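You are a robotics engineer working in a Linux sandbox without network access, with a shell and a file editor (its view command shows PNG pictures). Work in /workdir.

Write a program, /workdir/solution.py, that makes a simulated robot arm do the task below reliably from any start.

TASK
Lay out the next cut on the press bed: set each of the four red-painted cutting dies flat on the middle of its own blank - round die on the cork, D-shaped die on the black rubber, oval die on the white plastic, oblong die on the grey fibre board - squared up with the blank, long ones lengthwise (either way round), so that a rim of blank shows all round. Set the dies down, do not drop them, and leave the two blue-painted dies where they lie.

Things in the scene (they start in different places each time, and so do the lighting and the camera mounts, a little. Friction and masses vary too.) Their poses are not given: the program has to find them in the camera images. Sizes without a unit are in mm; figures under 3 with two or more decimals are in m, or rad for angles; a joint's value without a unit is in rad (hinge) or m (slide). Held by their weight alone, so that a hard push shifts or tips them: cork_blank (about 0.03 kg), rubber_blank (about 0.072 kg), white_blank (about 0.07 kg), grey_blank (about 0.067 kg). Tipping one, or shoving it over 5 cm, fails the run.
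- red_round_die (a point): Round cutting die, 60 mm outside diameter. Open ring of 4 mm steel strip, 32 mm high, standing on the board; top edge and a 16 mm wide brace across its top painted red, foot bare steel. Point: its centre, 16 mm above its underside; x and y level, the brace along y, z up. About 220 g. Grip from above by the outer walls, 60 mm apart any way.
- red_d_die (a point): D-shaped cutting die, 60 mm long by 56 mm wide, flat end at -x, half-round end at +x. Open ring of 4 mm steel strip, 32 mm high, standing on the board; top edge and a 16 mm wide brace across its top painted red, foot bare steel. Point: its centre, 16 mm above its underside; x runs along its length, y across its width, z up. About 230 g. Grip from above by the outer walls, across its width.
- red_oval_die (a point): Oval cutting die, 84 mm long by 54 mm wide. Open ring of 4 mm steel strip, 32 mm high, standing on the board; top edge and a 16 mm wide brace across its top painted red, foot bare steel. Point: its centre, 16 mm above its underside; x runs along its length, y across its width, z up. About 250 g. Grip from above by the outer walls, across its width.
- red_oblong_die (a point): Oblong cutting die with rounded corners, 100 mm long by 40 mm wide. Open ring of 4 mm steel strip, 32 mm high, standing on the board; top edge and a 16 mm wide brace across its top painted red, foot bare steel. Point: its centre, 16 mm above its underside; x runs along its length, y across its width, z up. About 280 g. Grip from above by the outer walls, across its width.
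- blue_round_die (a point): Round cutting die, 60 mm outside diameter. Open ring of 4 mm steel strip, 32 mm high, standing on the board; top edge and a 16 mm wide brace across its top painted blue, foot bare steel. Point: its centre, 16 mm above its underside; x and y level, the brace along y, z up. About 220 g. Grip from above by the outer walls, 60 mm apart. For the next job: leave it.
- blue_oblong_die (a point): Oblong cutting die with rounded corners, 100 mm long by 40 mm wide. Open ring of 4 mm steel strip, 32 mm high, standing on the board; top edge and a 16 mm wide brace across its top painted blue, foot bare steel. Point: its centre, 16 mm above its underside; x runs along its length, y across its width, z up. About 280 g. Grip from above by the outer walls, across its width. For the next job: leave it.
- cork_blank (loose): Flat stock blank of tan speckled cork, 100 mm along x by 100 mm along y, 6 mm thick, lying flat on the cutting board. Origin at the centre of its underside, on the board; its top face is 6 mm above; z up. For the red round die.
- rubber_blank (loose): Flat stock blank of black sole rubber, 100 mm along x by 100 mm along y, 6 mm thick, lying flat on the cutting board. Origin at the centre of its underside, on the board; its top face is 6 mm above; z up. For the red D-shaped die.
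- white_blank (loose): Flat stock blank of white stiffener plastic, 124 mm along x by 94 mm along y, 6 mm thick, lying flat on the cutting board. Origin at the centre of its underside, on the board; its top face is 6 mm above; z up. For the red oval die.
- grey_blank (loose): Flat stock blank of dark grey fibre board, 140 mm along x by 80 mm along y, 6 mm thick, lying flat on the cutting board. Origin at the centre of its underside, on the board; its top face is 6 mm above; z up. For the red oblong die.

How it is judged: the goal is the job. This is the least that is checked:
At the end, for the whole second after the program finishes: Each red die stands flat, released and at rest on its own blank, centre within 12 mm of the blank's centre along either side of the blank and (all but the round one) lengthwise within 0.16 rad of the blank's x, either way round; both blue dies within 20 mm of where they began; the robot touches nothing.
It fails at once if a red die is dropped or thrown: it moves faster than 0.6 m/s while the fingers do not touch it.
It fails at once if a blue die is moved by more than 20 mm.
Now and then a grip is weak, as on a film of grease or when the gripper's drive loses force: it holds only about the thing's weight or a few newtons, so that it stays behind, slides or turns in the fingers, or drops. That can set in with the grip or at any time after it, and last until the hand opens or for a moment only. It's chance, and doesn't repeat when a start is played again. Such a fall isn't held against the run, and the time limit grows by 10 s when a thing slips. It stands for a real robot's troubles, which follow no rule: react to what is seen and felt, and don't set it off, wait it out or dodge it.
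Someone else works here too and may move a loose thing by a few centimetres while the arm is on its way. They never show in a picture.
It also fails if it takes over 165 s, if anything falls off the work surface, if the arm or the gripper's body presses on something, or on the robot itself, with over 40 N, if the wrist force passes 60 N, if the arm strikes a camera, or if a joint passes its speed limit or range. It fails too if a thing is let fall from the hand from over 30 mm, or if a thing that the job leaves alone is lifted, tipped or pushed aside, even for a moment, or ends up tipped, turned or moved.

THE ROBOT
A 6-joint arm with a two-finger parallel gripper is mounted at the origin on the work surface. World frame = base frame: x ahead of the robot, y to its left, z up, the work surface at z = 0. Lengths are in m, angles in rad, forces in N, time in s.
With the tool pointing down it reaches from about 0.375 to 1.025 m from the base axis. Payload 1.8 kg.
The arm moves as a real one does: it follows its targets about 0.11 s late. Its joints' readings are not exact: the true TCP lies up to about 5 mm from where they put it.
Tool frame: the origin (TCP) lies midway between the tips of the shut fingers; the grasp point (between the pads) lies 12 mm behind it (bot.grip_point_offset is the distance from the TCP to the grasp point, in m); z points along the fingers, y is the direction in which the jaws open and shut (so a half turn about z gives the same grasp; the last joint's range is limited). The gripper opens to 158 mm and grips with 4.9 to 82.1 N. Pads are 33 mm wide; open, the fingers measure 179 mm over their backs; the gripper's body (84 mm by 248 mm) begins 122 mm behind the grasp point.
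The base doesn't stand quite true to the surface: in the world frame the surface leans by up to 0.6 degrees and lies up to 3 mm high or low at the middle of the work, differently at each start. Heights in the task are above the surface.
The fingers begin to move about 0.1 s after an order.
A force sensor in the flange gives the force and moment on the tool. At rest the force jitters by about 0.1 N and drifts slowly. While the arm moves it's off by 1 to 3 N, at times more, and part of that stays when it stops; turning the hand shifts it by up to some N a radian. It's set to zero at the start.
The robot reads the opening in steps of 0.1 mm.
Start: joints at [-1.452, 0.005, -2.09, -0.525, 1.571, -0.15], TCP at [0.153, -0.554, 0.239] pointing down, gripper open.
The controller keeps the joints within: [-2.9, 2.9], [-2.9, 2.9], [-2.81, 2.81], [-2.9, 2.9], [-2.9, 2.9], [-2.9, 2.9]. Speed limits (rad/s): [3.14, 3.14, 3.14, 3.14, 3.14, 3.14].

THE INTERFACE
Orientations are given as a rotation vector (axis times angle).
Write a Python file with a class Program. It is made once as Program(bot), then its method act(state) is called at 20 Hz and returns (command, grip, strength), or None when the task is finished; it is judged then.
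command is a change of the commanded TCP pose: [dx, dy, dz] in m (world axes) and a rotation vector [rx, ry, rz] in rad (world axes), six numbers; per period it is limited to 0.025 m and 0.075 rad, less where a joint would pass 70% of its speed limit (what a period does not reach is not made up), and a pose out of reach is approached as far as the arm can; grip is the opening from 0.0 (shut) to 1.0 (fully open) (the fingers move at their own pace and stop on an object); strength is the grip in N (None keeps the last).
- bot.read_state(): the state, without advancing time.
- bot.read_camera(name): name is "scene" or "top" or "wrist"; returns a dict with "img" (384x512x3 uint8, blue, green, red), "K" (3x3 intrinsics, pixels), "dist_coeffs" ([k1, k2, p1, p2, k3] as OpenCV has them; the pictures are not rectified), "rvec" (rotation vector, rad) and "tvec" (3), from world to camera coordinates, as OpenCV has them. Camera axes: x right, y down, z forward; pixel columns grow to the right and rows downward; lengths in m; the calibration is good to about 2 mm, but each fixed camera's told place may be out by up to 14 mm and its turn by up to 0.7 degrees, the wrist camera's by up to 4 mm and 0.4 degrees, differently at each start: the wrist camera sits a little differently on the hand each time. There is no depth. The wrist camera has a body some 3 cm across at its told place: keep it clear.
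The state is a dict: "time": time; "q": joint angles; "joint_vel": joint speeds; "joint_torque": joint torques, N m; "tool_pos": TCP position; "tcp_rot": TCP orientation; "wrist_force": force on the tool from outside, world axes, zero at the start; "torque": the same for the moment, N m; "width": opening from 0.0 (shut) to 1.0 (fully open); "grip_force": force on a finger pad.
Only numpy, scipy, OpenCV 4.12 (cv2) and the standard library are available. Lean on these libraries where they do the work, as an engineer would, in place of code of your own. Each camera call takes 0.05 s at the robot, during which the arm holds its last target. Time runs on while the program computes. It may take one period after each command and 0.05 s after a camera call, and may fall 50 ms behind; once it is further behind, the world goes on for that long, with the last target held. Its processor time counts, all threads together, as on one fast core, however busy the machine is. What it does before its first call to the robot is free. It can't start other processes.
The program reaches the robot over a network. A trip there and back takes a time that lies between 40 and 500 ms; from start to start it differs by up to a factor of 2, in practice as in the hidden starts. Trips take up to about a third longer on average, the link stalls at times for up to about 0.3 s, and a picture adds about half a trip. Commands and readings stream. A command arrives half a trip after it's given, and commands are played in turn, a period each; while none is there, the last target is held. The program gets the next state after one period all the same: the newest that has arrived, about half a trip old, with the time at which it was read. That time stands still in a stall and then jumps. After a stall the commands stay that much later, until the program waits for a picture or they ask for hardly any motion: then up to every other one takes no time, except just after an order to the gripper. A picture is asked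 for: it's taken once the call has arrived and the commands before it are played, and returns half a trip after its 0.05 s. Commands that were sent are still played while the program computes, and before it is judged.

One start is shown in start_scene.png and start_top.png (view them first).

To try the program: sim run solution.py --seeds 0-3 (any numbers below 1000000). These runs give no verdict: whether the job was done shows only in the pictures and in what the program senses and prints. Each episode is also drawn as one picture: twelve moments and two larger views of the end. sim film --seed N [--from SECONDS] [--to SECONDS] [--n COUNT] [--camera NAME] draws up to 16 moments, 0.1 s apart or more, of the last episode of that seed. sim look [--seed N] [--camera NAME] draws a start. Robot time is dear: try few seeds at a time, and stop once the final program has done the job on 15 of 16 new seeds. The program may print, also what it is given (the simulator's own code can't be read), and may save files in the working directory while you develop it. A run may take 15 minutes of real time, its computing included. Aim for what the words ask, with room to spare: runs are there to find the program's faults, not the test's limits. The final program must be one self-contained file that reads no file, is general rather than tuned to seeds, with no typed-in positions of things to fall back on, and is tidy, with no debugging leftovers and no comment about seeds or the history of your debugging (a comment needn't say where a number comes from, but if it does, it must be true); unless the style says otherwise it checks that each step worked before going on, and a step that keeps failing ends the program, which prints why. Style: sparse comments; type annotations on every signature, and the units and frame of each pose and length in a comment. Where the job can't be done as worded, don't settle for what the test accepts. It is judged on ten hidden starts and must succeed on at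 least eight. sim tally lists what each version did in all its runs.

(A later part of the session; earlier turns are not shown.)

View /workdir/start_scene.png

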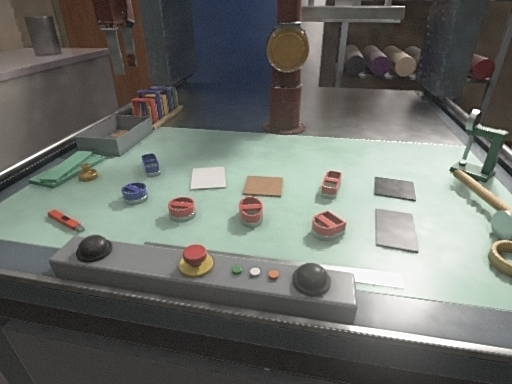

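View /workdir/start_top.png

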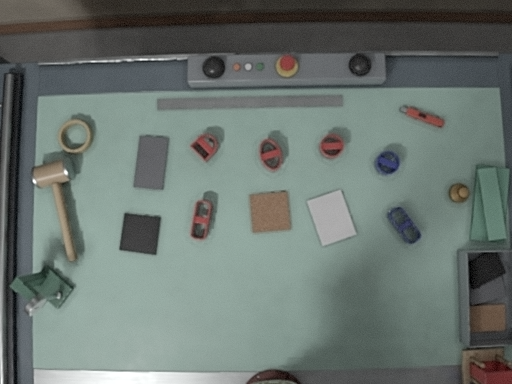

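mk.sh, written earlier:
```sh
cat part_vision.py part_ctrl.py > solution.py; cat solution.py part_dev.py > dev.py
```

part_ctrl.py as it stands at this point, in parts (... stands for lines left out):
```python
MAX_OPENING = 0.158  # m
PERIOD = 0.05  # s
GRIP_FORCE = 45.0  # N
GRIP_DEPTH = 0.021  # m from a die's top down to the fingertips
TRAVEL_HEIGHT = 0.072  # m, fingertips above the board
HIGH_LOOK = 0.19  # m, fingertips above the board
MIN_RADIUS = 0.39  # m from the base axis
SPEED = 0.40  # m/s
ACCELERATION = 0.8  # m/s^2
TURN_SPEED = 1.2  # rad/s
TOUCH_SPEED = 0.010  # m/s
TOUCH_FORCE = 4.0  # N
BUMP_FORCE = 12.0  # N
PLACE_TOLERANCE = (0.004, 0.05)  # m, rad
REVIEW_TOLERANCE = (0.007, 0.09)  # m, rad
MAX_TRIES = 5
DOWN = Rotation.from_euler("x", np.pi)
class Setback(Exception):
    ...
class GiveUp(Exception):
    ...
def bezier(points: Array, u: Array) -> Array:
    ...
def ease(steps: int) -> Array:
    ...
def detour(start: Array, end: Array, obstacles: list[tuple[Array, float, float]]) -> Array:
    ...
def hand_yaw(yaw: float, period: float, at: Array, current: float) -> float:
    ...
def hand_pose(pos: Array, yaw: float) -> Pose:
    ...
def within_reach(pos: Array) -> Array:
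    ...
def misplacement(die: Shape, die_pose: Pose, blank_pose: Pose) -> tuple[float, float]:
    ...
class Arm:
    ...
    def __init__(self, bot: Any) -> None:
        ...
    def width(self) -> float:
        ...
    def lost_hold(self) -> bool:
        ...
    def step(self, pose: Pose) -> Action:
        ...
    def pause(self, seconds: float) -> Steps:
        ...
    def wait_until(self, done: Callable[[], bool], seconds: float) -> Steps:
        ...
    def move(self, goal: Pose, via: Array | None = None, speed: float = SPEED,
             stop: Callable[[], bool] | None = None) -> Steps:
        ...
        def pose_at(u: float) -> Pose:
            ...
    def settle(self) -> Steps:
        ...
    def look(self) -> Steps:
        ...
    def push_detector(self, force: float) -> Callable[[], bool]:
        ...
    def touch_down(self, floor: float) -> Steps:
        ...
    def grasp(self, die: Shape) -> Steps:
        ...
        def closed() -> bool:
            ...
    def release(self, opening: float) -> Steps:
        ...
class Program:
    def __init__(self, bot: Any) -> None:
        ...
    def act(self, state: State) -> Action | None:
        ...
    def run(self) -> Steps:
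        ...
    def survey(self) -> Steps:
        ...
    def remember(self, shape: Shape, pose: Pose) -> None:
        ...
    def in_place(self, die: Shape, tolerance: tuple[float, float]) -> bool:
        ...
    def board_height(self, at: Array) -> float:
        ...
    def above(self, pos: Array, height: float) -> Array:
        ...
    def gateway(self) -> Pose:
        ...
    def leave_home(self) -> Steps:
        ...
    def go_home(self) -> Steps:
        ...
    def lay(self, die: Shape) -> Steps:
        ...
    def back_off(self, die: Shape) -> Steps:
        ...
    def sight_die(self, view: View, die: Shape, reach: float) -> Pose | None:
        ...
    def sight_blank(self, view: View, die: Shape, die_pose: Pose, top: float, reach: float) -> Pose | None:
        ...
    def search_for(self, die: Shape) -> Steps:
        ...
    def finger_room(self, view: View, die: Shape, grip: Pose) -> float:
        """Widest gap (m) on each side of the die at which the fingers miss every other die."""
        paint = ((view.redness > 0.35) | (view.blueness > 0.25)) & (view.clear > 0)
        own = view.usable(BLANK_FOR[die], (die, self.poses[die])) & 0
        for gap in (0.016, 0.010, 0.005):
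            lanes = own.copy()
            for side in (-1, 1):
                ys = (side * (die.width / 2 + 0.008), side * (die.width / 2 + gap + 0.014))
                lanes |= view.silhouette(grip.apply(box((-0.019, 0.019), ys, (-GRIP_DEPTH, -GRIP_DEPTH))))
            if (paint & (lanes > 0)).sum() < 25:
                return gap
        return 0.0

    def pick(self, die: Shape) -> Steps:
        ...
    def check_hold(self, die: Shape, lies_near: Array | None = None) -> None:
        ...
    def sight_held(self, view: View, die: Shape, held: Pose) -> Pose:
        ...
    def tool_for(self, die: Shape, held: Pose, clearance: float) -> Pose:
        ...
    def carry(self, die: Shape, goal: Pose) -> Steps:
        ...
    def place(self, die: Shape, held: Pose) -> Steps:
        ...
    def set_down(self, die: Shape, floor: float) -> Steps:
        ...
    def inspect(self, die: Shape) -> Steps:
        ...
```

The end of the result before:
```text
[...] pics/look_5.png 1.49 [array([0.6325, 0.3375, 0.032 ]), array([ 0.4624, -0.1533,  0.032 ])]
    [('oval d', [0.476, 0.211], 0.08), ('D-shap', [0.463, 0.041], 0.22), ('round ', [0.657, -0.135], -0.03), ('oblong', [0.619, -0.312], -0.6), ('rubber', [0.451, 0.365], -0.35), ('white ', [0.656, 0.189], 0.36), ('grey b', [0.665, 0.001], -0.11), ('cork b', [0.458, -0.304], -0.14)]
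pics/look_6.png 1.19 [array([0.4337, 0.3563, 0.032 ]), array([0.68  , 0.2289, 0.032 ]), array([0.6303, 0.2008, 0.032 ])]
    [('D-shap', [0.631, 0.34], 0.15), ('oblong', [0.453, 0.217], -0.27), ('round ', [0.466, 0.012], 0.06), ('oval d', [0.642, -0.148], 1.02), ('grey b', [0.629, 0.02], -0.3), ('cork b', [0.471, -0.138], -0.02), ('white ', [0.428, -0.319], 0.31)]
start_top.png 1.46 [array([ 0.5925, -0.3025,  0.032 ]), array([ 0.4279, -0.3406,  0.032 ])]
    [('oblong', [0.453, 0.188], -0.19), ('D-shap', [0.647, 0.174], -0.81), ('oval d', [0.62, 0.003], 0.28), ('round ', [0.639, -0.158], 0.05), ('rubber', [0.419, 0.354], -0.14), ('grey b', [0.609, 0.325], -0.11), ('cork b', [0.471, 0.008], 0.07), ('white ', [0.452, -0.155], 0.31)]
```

```bash
cd /workdir; python3 - <<'E'
s=open('part_ctrl.py').read()
s=s.replace("        own = view.usable(BLANK_FOR[die], (die, self.poses[die])) & 0\n","").replace("lanes = own.copy()","lanes = np.zeros_like(view.clear)")
open('part_ctrl.py','w').write(s)
E
sh mk.sh; time sim run dev.py --seeds 1
cat > an.py <<'E'
import pickle,sys,glob,os,cv2,numpy as np,solution as m,viz
from scipy.spatial.transform import Rotation as R
np.set_printoptions(precision=4,suppress=True,linewidth=220)
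f=sys.argv[2] if len(sys.argv)>2 and sys.argv[2]!='-' else max(glob.glob('d/r*.pkl'),key=os.path.getmtime)
r=pickle.load(open(f,'rb')); S={s.name:s for s in [*m.BLANK_FOR,*m.BLANK_FOR.values()]}
mode=sys.argv[1]
if mode=='phases':
    last=None
    for st,p,y,o,n in r['log']:
        if n!=last: print(round(st['time'],2),n,p,'err',(st['tool_pos']-p)*1000,'w',round(st['width']*158,1),'gf',round(st['grip_force'],1),'F',st['wrist_force'].round(1))
        last=n
if mode=='log':
    for st,p,y,o,n in r['log']:
        if float(sys.argv[3])<st['time']<float(sys.argv[4]): print(round(st['time'],2),n,p,st['tool_pos'],'w',round(st['width']*158,1),'gf',round(st['grip_force'],1),'F',st['wrist_force'].round(1))
if mode=='pics':
    ims=[]; lo,hi=(float(sys.argv[3]),float(sys.argv[4])) if len(sys.argv)>3 else (0,999)
    for i,(n,c,st,tp) in enumerate(r['pics']):
        if not lo<=st['time']<=hi: continue
        v=m.View(c); im=c['img'].copy()
        print(i,n,round(st['time'],1),st['tool_pos'],'err',((st['tool_pos']-tp)*1000).round(1))
        if n=='wrist':
            v.hide_hand(m.tool_pose(st),st['width']*.158); cv2.drawContours(im,cv2.findContours(v.clear,0,1)[0],-1,(255,0,0))
        for k,nm,p,q,sc,free in r['fits']:
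            if k==i and (n=='wrist' and free!=m.FLAT or n=='top' and sc>.9):
                P=m.Pose(p,R.from_quat(q)); viz.draw(m,im,v,S[nm],P)
                print('     ',nm,p,P.rot.as_euler('xyz').round(3),round(sc,3),'tool',(m.tool_pose(st).inv()*P).pos if n=='wrist' else '')
        cv2.putText(im,f"{i} t={st['time']:.1f}",(5,375),0,.6,(255,255,255),2); ims.append(im)
    ims=ims[:20]; ims+=[ims[0]*0]*(-len(ims)%4)
    cv2.imwrite('m.png',np.vstack([np.hstack(ims[i:i+4]) for i in range(0,len(ims),4)]))
E
python3 an.py pics; python3 an.py phases | head -70
```

View /workdir/m.png

```text
seed 1: ran (75.33 s, 2.13 s of it while the program computed)
  peaks (forces smoothed over 0.04 s; joint_speed as a share of its limit): {'wrist_N': 16.18, 'joint_speed': 0.39}
  printed:
    oblong die: 4.5 mm and 0.004 rad from the middle of the grey blank
    oblong die: it is not yet on the middle of its blank
    oblong die: 4.7 mm and 0.003 rad from the middle of the grey blank
    oblong die: it is not yet on the middle of its blank
    oblong die: 5.0 mm and 0.002 rad from the middle of the grey blank
    oblong die: it is not yet on the middle of its blank
    oblong die: 4.7 mm and 0.003 rad from the middle of the grey blank
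    oblong die: it is not yet on the middle of its blank
    oblong die: 5.4 mm and 0.000 rad from the middle of the grey blank
    oblong die: it is not yet on the middle of its blank
    Stopped: the oblong die is not in place after 5 tries.
    d/r216322582.pkl
seed 1 drawn, picture: /workdir/pics/film_2_1.png
1 run
0 top 0.3 [ 0.1517 -0.5467  0.2286] err [-0.2  0.8 -1.1]
      oval die [0.6451 0.1977 0.032 ] [0.    0.    0.556] 0.988 tool 
      round die [ 0.6548 -0.1409  0.032 ] [0.    0.    1.021] 0.985 tool 
      D-shaped die [ 0.6551 -0.1404  0.032 ] [0.    0.    1.033] 0.929 tool 
      round die [ 0.4597 -0.1529  0.032 ] [ 0.     0.    -0.735] 0.933 tool 
      D-shaped die [ 0.46   -0.1528  0.032 ] [ 0.     0.    -0.742] 0.988 tool 
      oblong die [ 0.6172 -0.3128  0.032 ] [0.    0.    0.364] 0.948 tool 
      grey blank [0.5957 0.3431 0.006 ] [ 0.     0.    -0.421] 0.993 tool 
      cork blank [0.4601 0.1993 0.006 ] [0.    0.    0.055] 0.997 tool 
      rubber blank [0.4601 0.1993 0.006 ] [0.    0.    0.055] 0.997 tool 
      white blank [ 0.4668 -0.0002  0.006 ] [0.    0.    0.178] 0.998 tool 
      cork blank [ 0.4414 -0.301   0.006 ] [ 0.    0.   -0.28] 0.977 tool 
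      rubber blank [ 0.4414 -0.301   0.006 ] [ 0.    0.   -0.28] 0.977 tool 
1 wrist 6.9 [ 0.6175 -0.3131  0.0717] err [ 0.4 -0.3 -0.3]
      oblong die [ 0.6233 -0.3286  0.028 ] [0.    0.    0.371] 0.97 tool [-0.0001  0.0166  0.0437]
2 wrist 8.2 [ 0.6232 -0.3289  0.0478] err [-0.1 -0.3 -0.2]
      oblong die [ 0.6233 -0.3287  0.0284] [0.    0.    0.372] 0.96 tool [ 0.0001 -0.0001  0.0195]
3 wrist 15.1 [0.5591 0.3591 0.0695] err [-0.1 -0.4  0. ]
      oblong die [0.56   0.3612 0.0881] [ 0.     0.033 -0.422] 0.918 tool [-0.0001 -0.0023 -0.0186]
      oblong die [0.5605 0.361  0.0895] [-0.002 -0.047 -0.415] 0.948 tool [ 0.0005 -0.0024 -0.02  ]
      oblong die [0.5601 0.3611 0.089 ] [-0.     0.008 -0.419] 0.92 tool [ 0.0001 -0.0023 -0.0195]
      oblong die [0.5599 0.3612 0.0878] [ 0.     0.027 -0.422] 0.919 tool [-0.0002 -0.0023 -0.0183]
      oblong die [0.5598 0.3613 0.0874] [-0.     0.037 -0.422] 0.92 tool [-0.0003 -0.0023 -0.0179]
      oblong die [0.566  0.3607 0.1011] [-0.04   0.536 -0.496] 0.735 tool [ 0.0056 -0.0043 -0.0316]
      grey blank [0.6018 0.3303 0.0035] [ 0.     0.    -0.416] 0.987 tool [0.0507 0.0087 0.0661]
4 wrist 17.0 [0.6008 0.3282 0.0253] err [ 0.4 -0.2 -0. ]
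      oblong die [0.6023 0.3305 0.0464] [-0.002 -0.022 -0.421] 0.943 tool [ 0.0005 -0.0027 -0.021 ]
      grey blank [0.602  0.3303 0.0034] [ 0.     0.    -0.417] 0.984 tool [ 0.0003 -0.0024  0.0219]
5 wrist 21.2 [0.6003 0.3274 0.0697] err [-0.2 -0.7  0.3]
      oblong die [0.6056 0.3318 0.0339] [ 0.     0.    -0.418] 0.981 tool [ 0.0031 -0.0062  0.0358]
      grey blank [0.6013 0.3306 0.0019] [ 0.     0.    -0.414] 0.977 tool [-0.0004 -0.0034  0.0678]
6 wrist 22.5 [0.6057 0.3314 0.0695] err [ 0.  -0.4  0.1]
      oblong die [0.6056 0.3318 0.0341] [ 0.     0.    -0.418] 0.982 tool [-0.0002 -0.0003  0.0354]
7 wrist 23.7 [0.6054 0.3317 0.0538] err [-0.2 -0.1 -0.3]
      oblong die [0.6057 0.3317 0.0345] [ 0.     0.    -0.418] 0.961 tool [ 0.0003 -0.0001  0.0193]
8 wrist 27.9 [0.5648 0.3469 0.07  ] err [0.1 0.1 0.5]
      oblong die [0.5655 0.3492 0.0884] [ 0.001  0.037 -0.405] 0.92 tool [-0.0003 -0.0025 -0.0184]
      oblong die [0.566  0.3491 0.0895] [-0.005 -0.034 -0.4  ] 0.948 tool [ 0.0002 -0.0025 -0.0196]
      oblong die [0.5656 0.3492 0.0889] [-0.001  0.014 -0.402] 0.917 tool [-0.0002 -0.0024 -0.0189]
      oblong die [0.5655 0.3492 0.0885] [ 0.     0.036 -0.405] 0.917 tool [-0.0003 -0.0025 -0.0185]
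      oblong die [0.5654 0.3493 0.0879] [ 0.001  0.041 -0.405] 0.921 tool [-0.0005 -0.0024 -0.018 ]
      oblong die [0.5711 0.3489 0.1003] [-0.031  0.521 -0.472] 0.728 tool [ 0.005  -0.0044 -0.0303]
      grey blank [0.6016 0.3304 0.0034] [ 0.     0.    -0.414] 0.987 tool [0.0403 0.0003 0.0666]
9 wrist 29.8 [0.6002 0.3276 0.0254] err [-0.1 -0.6 -0.5]
      oblong die [0.6016 0.3301 0.046 ] [-0.006 -0.021 -0.418] 0.945 tool [ 0.0002 -0.0028 -0.0207]
      grey blank [0.602  0.3302 0.0034] [ 0.     0.    -0.413] 0.983 tool [ 0.0005 -0.0031  0.0219]
10 wrist 34.0 [0.6004 0.3272 0.0697] err [-0.2 -0.5  0.3]
      oblong die [0.6059 0.3317 0.034 ] [ 0.     0.    -0.416] 0.981 tool [ 0.0031 -0.0063  0.0357]
      grey blank [0.6013 0.3306 0.002 ] [ 0.     0.    -0.414] 0.977 tool [-0.0006 -0.0035  0.0677]
11 wrist 35.5 [0.6058 0.3314 0.0695] err [-0.1 -0.3  0.1]
      oblong die [0.6059 0.3316 0.0343] [ 0.     0.    -0.415] 0.983 tool [ 0.     -0.0003  0.0352]
12 wrist 36.6 [0.6057 0.3316 0.054 ] err [-0.2 -0.  -0.3]
      oblong die [0.6059 0.3316 0.0343] [ 0.     0.    -0.415] 0.961 tool [ 0.0002 -0.0001  0.0197]
13 wrist 41.0 [0.5648 0.3465 0.0698] err [ 0.1 -0.3  0.4]
      oblong die [0.5657 0.3487 0.0884] [ 0.     0.037 -0.405] 0.921 tool [-0.0001 -0.0024 -0.0186]
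      oblong die [0.5663 0.3486 0.0898] [-0.005 -0.044 -0.399] 0.948 tool [ 0.0005 -0.0025 -0.02  ]
      oblong die [0.5658 0.3487 0.0891] [-0.001  0.012 -0.402] 0.916 tool [ 0.     -0.0024 -0.0192]
      oblong die [0.5658 0.3487 0.0886] [ 0.     0.028 -0.404] 0.918 tool [-0.     -0.0025 -0.0188]
      oblong die [0.5655 0.3488 0.0878] [ 0.001  0.041 -0.404] 0.922 tool [-0.0002 -0.0024 -0.018 ]
      oblong die [0.572  0.3483 0.1019] [-0.035  0.545 -0.478] 0.725 tool [ 0.0058 -0.0046 -0.0321]
      grey blank [0.6015 0.3304 0.0034] [ 0.     0.    -0.413] 0.988 tool [ 0.04   -0.0001  0.0664]
14 wrist 42.8 [0.6002 0.328  0.0253] err [ 0.2 -0.3 -0.2]
      oblong die [0.6011 0.3302 0.0457] [-0.005 -0.022 -0.419] 0.945 tool [-0.0001 -0.0024 -0.0205]
      grey blank [0.6019 0.3302 0.0034] [ 0.     0.    -0.413] 0.984 tool [ 0.0007 -0.0027  0.0218]
15 wrist 47.0 [0.6007 0.3276 0.0697] err [-0.3 -0.4  0.3]
      oblong die [0.6062 0.3319 0.0343] [ 0.     0.    -0.416] 0.98 tool [ 0.0032 -0.0062  0.0354]
      grey blank [0.6013 0.3307 0.0023] [ 0.     0.    -0.414] 0.977 tool [-0.0007 -0.0031  0.0674]
16 wrist 48.5 [0.6063 0.3311 0.0695] err [ 0.2 -0.8  0.1]
      oblong die [0.6061 0.3318 0.034 ] [ 0.     0.    -0.415] 0.98 tool [-0.0005 -0.0006  0.0355]
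17 wrist 49.6 [0.6059 0.3315 0.0536] err [-0.2 -0.3 -0.4]
      oblong die [0.6062 0.3318 0.0344] [ 0.     0.    -0.415] 0.96 tool [ 0.0001 -0.0003  0.0192]
18 wrist 54.0 [0.5647 0.3466 0.0697] err [-0.  -0.2  0.3]
      oblong die [0.5654 0.349  0.0882] [ 0.     0.037 -0.405] 0.922 tool [-0.0003 -0.0025 -0.0185]
      oblong die [0.5662 0.3488 0.0901] [-0.005 -0.053 -0.399] 0.948 tool [ 0.0005 -0.0026 -0.0204]
      oblong die [0.5656 0.3489 0.0889] [-0.001  0.026 -0.404] 0.917 tool [-0.0001 -0.0025 -0.0192]
      oblong die [0.5655 0.3489 0.0883] [ 0.     0.031 -0.405] 0.919 tool [-0.0002 -0.0025 -0.0186]
      oblong die [0.5653 0.349  0.0876] [ 0.001  0.043 -0.405] 0.923 tool [-0.0004 -0.0024 -0.0178]
      oblong die [0.5707 0.3487 0.0994] [-0.029  0.508 -0.47 ] 0.728 tool [ 0.0047 -0.0044 -0.0297]
      grey blank [0.6016 0.3304 0.0034] [ 0.     0.    -0.414] 0.987 tool [ 0.0403 -0.0001  0.0663]
19 wrist 55.8 [0.6    0.3278 0.0247] err [-0.1 -0.4 -0.4]
      oblong die [0.6013 0.3304 0.0455] [-0.005 -0.012 -0.419] 0.949 tool [ 0.0001 -0.0028 -0.0208]
      grey blank [0.6021 0.3303 0.0034] [ 0.     0.    -0.414] 0.984 tool [ 0.0009 -0.0031  0.0213]
20 wrist 60.1 [0.6006 0.3272 0.0693] err [-0.3 -0.6 -0.1]
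      oblong die [0.6059 0.3317 0.0339] [ 0.     0.    -0.417] 0.981 tool [ 0.003  -0.0064  0.0354]
      grey blank [0.6013 0.3307 0.0019] [ 0.     0.    -0.414] 0.976 tool [-0.0007 -0.0035  0.0674]
21 wrist 61.5 [0.6063 0.3308 0.0696] err [ 0.4 -0.9  0.2]
      oblong die [0.6059 0.3317 0.034 ] [ 0.     0.    -0.417] 0.979 tool [-0.0007 -0.0007  0.0357]
22 wrist 62.7 [0.6057 0.3315 0.0536] err [-0.3 -0.1 -0.3]
      oblong die [0.6061 0.3316 0.0346] [ 0.     0.    -0.416] 0.96 tool [ 0.0004 -0.0002  0.019 ]
23 wrist 67.0 [0.5647 0.3465 0.0698] err [ 0.  -0.2  0.3]
      oblong die [0.5657 0.3487 0.0882] [ 0.001  0.03  -0.404] 0.922 tool [ 0.     -0.0024 -0.0185]
      oblong die [0.5663 0.3486 0.0897] [-0.005 -0.043 -0.4  ] 0.948 tool [ 0.0006 -0.0026 -0.02  ]
      oblong die [0.5659 0.3487 0.089 ] [-0.001  0.015 -0.403] 0.915 tool [ 0.0002 -0.0024 -0.0192]
      oblong die [0.5657 0.3488 0.0882] [ 0.     0.025 -0.403] 0.919 tool [ 0.     -0.0024 -0.0185]
      oblong die [0.5655 0.3488 0.0876] [ 0.001  0.04  -0.404] 0.922 tool [-0.0001 -0.0024 -0.0178]
      oblong die [0.572  0.3483 0.1018] [-0.034  0.546 -0.478] 0.725 tool [ 0.0059 -0.0046 -0.0321]
      grey blank [0.6015 0.3305 0.0034] [ 0.     0.    -0.415] 0.987 tool [ 0.0401 -0.0001  0.0663]
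24 wrist 68.9 [0.6001 0.3282 0.0254] err [ 0.3 -0.2 -0.1]
      oblong die [0.6008 0.3305 0.0454] [-0.005 -0.02  -0.42 ] 0.947 tool [-0.0003 -0.0024 -0.02  ]
      grey blank [0.6021 0.3301 0.0034] [ 0.     0.    -0.412] 0.985 tool [ 0.001  -0.0026  0.022 ]
25 wrist 73.4 [0.601  0.3274 0.0697] err [-0.3 -0.4  0.3]
      oblong die [0.6066 0.332  0.0341] [ 0.     0.    -0.414] 0.981 tool [ 0.0032 -0.0064  0.0357]
      grey blank [0.6013 0.3307 0.0021] [ 0.     0.    -0.414] 0.978 tool [-0.0011 -0.0031  0.0677]
0.0 leave_home/move [ 0.152  -0.5475  0.2296] err [-0.0469 -0.0247  0.0045] w 158.0 gf 0.0 F [0. 0. 0.]
3.48 leave_home/settle/pause [ 0.565 -0.33   0.19 ] err [-18.1272 -14.1736  10.6714] w 158.0 gf 0.0 F [ 3.2  5.5 -2. ]
3.77 leave_home/settle/wait_until [ 0.565 -0.33   0.19 ] err [-0.3756 -6.922   8.6951] w 158.0 gf 0.0 F [ 1.8  5.8 -1.9]
4.97 lay/pick/move [ 0.566  -0.3365  0.1987] err [-0.0449 -0.0208  0.1111] w 158.0 gf 0.0 F [ 1.4  4.7 -1.3]
6.08 lay/pick/look/pause [ 0.6172 -0.3128  0.072 ] err [-12.3911  -6.0135  32.1059] w 110.0 gf 0.0 F [ 1.3  6.3 -0.4]
6.42 lay/pick/move [ 0.6172 -0.3129  0.0718] err [-0.4723  1.0806 -1.1324] w 110.0 gf 0.0 F [ 0.5  8.1 -1.6]
7.4 lay/pick/look/pause [ 0.6233 -0.3286  0.048 ] err [-3.7219 14.2893 22.5137] w 79.4 gf 0.0 F [0.6 8.1 0.2]
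7.73 lay/pick/move [ 0.6233 -0.3286  0.048 ] err [-0.4681  2.0556 -1.0367] w 72.0 gf 0.0 F [ 0.8  7.8 -1.2]
9.57 lay/pick/wait_until [ 0.6233 -0.3287  0.0074] err [ 0.0769 -0.2515  7.2015] w 72.0 gf 0.0 F [ 1.   7.7 -0.9]
9.72 lay/pick/grasp/wait_until [ 0.6233 -0.3287  0.0074] err [-0.1854 -0.2223  2.1245] w 72.0 gf 0.0 F [ 0.6  8.1 -0.9]
10.35 lay/pick/move [ 0.6233 -0.3287  0.0076] err [ 0.1686 -0.4441  0.2192] w 39.9 gf 44.9 F [ 0.3  7.4 -0.2]
11.09 lay/place/carry/move [ 0.6233 -0.3287  0.0685] err [ -2.1387   1.1223 -44.7785] w 39.9 gf 44.9 F [ 0.5  6.9 -4.7]
14.36 lay/place/look/pause [0.5592 0.3595 0.0695] err [ -4.8122 -12.1161   3.4168] w 39.9 gf 44.9 F [ 1.3  5.2 -4.4]
14.7 lay/place/move [0.5593 0.3594 0.0695] err [-0.4733 -0.7082  0.1389] w 39.9 gf 44.9 F [ 2.4  4.6 -4.2]
16.14 lay/place/look/pause [0.6004 0.3284 0.0254] err [-12.8326   9.9306  37.3926] w 39.9 gf 44.9 F [ 1.8  3.8 -3.3]
16.53 lay/place/move [0.6004 0.3284 0.0254] err [-0.9085 -0.6533 -0.9028] w 39.9 gf 44.9 F [ 1.5  5.2 -5.2]
17.32 lay/place/set_down/touch_down [0.6005 0.328  0.0239] err [0.6651 0.2787 1.8277] w 39.9 gf 44.9 F [ 2.   4.5 -3.8]
18.92 lay/place/set_down/touch_down/move [0.6005 0.328  0.0086] err [1.4449 0.0893 5.3495] w 39.9 gf 44.9 F [0.5 3.  4.2]
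19.15 lay/place/set_down/release/wait_until [0.6005 0.328  0.0134] err [3.376  0.9813 0.4807] w 39.9 gf 44.9 F [-1.3  2.5 12.6]
19.72 lay/inspect/move [0.6005 0.328  0.0136] err [-0.2002 -0.7824 -3.629 ] w 58.4 gf 0.0 F [ 0.9  4.1 -3.1]
20.37 lay/inspect/look/pause [0.6005 0.328  0.0694] err [ -2.2406  -1.4865 -41.7007] w 70.1 gf 0.0 F [ 2.5  4.4 -1.9]
20.71 lay/back_off/move [0.6005 0.328  0.0694] err [ 0.0111 -0.5291  0.1527] w 70.1 gf 0.0 F [1.7 4.5 0.5]
21.47 lay/pick/move [0.6007 0.3281 0.0694] err [-0.2037 -0.7045  0.399 ] w 158.0 gf 0.0 F [ 2.1  4.2 -1.3]
21.76 lay/pick/look/pause [0.6056 0.3318 0.0694] err [-5.125  -4.379   0.3861] w 158.0 gf 0.0 F [ 2.1  4.5 -0.8]
22.14 lay/pick/move [0.6056 0.3318 0.0691] err [ 1.3017 -1.8292  1.3455] w 110.5 gf 0.0 F [ 2.   4.8 -1.6]
22.9 lay/pick/look/pause [0.6056 0.3318 0.0541] err [-0.094  -0.0686 15.3631] w 110.0 gf 0.0 F [ 2.   4.7 -0.6]
23.24 lay/pick/move [0.6056 0.3318 0.0541] err [0.7608 0.1214 1.3557] w 72.3 gf 0.0 F [ 2.4  4.2 -1.6]
25.02 lay/pick/wait_until [0.6057 0.3317 0.0135] err [-0.4692 -0.1002  6.9389] w 72.0 gf 0.0 F [ 2.3  4.1 -1. ]
25.18 lay/pick/grasp/wait_until [0.6057 0.3317 0.0135] err [-0.4437 -0.0231  1.8696] w 72.0 gf 0.0 F [ 2.5  4.6 -0.3]
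25.87 lay/pick/move [0.6057 0.3317 0.0137] err [-0.0979 -0.0455 -0.0647] w 39.9 gf 44.9 F [ 1.6  5.  -0.9]
26.52 lay/place/carry/move [0.6055 0.3317 0.0694] err [ -3.6111  -1.3221 -44.4771] w 39.9 gf 44.9 F [ 2.7  4.1 -6.3]
27.11 lay/place/look/pause [0.5647 0.3467 0.0695] err [ 36.2687 -14.1994   0.9851] w 39.9 gf 44.9 F [ 1.8  2.9 -3.2]
27.41 lay/place/move [0.5648 0.3467 0.0695] err [ 4.6139 -2.1555 -0.2418] w 39.9 gf 44.9 F [ 0.8  5.2 -3.9]
28.98 lay/place/look/pause [0.6004 0.3282 0.0259] err [-6.9388  2.4022 30.4185] w 39.9 gf 44.9 F [ 2.1  3.8 -3.5]
29.31 lay/place/move [0.6004 0.3282 0.0258] err [-1.4321 -1.0705 -1.3016] w 39.9 gf 44.9 F [ 0.9  4.2 -4.9]
30.07 lay/place/set_down/touch_down [0.6007 0.3278 0.0243] err [-0.0125  0.1525  1.5821] w 39.9 gf 44.9 F [ 1.4  4.1 -3.6]
31.71 lay/place/set_down/touch_down/move [0.6007 0.3278 0.0084] err [ 1.2198 -0.0294  5.2553] w 39.9 gf 44.9 F [0.5 4.2 0.7]
32.0 lay/place/set_down/release/wait_until [0.6007 0.3278 0.0132] err [3.7135 1.0551 0.5201] w 39.9 gf 45.0 F [-0.8  3.2 13.3]
32.55 lay/inspect/move [0.6007 0.3278 0.0134] err [-1.0556 -0.8197 -4.0115] w 64.3 gf 0.0 F [ 0.6  3.7 -2.6]
33.21 lay/inspect/look/pause [0.6007 0.3278 0.0694] err [ -2.3297  -1.4042 -43.0688] w 70.1 gf 0.0 F [ 2.   3.9 -2.5]
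33.54 lay/back_off/move [0.6007 0.3278 0.0694] err [ 0.0339 -0.2921 -0.1768] w 70.1 gf 0.0 F [1.6 4.8 0.4]
34.37 lay/pick/move [0.6009 0.3279 0.0694] err [-0.2812 -0.5661  0.3639] w 158.0 gf 0.0 F [ 1.8  4.  -1.2]
34.69 lay/pick/look/pause [0.6059 0.3317 0.0694] err [-5.2571 -4.3993  0.395 ] w 158.0 gf 0.0 F [ 1.8  4.2 -1. ]
35.05 lay/pick/move [0.6059 0.3317 0.0691] err [ 1.3486 -1.8231  1.3817] w 110.7 gf 0.0 F [ 1.8  4.2 -1.2]
35.85 lay/pick/look/pause [0.6059 0.3316 0.0543] err [-0.2559 -0.087  15.0601] w 110.0 gf 0.0 F [ 1.6  4.4 -1.1]
36.2 lay/pick/move [0.6059 0.3316 0.0543] err [0.6353 0.1871 0.5954] w 72.2 gf 0.0 F [ 1.3  4.7 -1.5]
37.9 lay/pick/wait_until [0.6059 0.3316 0.0133] err [-0.44   -0.0892  7.7554] w 72.0 gf 0.0 F [ 2.2  4.8 -0.9]
38.04 lay/pick/grasp/wait_until [0.6059 0.3316 0.0133] err [-0.4161 -0.0572  2.7147] w 72.0 gf 0.0 F [ 1.5  4.7 -1.4]
38.77 lay/pick/move [0.6059 0.3316 0.0136] err [-0.0236 -0.2764 -0.05  ] w 39.9 gf 44.9 F [ 2.   4.6 -0.6]
39.44 lay/place/carry/move [0.6059 0.3316 0.0694] err [ -0.1041  -0.2913 -55.9151] w 39.9 gf 44.9 F [ 2.9  5.  -2.8]
40.19 lay/place/look/pause [0.5647 0.3467 0.0695] err [ 39.665  -15.9353   0.0161] w 39.9 gf 44.9 F [ 3.6  4.2 -3.9]
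40.55 lay/place/move [0.5648 0.3467 0.0695] err [ 2.1202 -1.0503  0.1689] w 39.9 gf 44.9 F [ 1.2  4.4 -4.2]
42.05 lay/place/look/pause [0.6    0.3283 0.0254] err [-9.9606  6.7504 38.9385] w 39.9 gf 44.9 F [ 2.7  4.6 -1.8]
42.39 lay/place/move [0.6001 0.3283 0.0254] err [-2.0989 -1.2712 -0.5943] w 39.9 gf 44.9 F [ 1.4  4.3 -5.8]
43.19 lay/place/set_down/touch_down [0.6011 0.3279 0.0245] err [-0.7203  0.1305  0.9878] w 39.9 gf 44.9 F [ 1.9  5.  -4.1]
44.78 lay/place/set_down/touch_down/move [0.6011 0.3279 0.0091] err [ 0.5442 -0.1631  4.4696] w 39.9 gf 44.9 F [-0.8  4.   0. ]
45.08 lay/place/set_down/release/wait_until [0.6011 0.3279 0.0131] err [3.1346 0.8779 0.5423] w 39.9 gf 45.0 F [-0.7  3.4  8.7]
45.6 lay/inspect/move [0.6011 0.3279 0.0133] err [ 0.4328 -0.1295 -2.9938] w 58.4 gf 0.0 F [ 0.9  3.4 -2.4]
46.23 lay/inspect/look/pause [0.6011 0.3279 0.0694] err [ -1.1076  -0.7349 -43.4181] w 70.1 gf 0.0 F [ 1.8  4.9 -1.9]
46.57 lay/back_off/move [0.6011 0.3279 0.0694] err [-0.3187 -0.3251 -0.6934] w 70.1 gf 0.0 F [1.7 4.1 0. ]
47.36 lay/pick/move [0.6013 0.3281 0.0694] err [-0.3098 -0.431   0.4386] w 158.0 gf 0.0 F [ 1.5  4.2 -1.5]
47.66 lay/pick/look/pause [0.6062 0.3319 0.0694] err [-5.2064 -4.2577  0.421 ] w 158.0 gf 0.0 F [ 1.7  3.8 -1. ]
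47.94 lay/pick/move [0.6062 0.3319 0.0691] err [ 0.2262 -2.155   2.5502] w 117.7 gf 0.0 F [ 2.7  4.5 -0.3]
48.84 lay/pick/look/pause [0.6061 0.3318 0.054 ] err [-0.0746 -0.2063 15.3626] w 109.6 gf 0.0 F [ 1.9  4.1 -0.3]
49.19 lay/pick/move [0.6061 0.3318 0.054 ] err [1.3846 0.1519 1.9274] w 72.2 gf 0.0 F [ 2.7  4.2 -2.4]
50.92 lay/pick/wait_until [0.6062 0.3318 0.0134] err [ 0.1659 -0.0199  6.5198] w 72.0 gf 0.0 F [ 2.6  4.8 -0.4]
51.04 lay/pick/grasp/wait_until [0.6062 0.3318 0.0134] err [-0.4706 -0.1647  2.0553] w 72.0 gf 0.0 F [ 1.9  4.3 -0.6]
51.69 lay/pick/move [0.6062 0.3318 0.0136] err [-0.1633 -0.2561 -0.1262] w 39.9 gf 45.0 F [ 1.8  4.1 -2. ]
52.41 lay/place/carry/move [0.6062 0.3318 0.0694] err [ -3.8612  -1.4251 -43.4404] w 39.9 gf 44.9 F [ 1.9  5.8 -5.5]
53.27 lay/place/look/pause [0.5647 0.3467 0.0695] err [15.4978 -6.6675 -0.3729] w 39.9 gf 44.9 F [ 1.   4.1 -4.2]

real	2m29.176s
user	0m0.047s
sys	0m0.012s
Exception ignored on flushing sys.stdout:
BrokenPipeError: [Errno 32] Broken pipe
```

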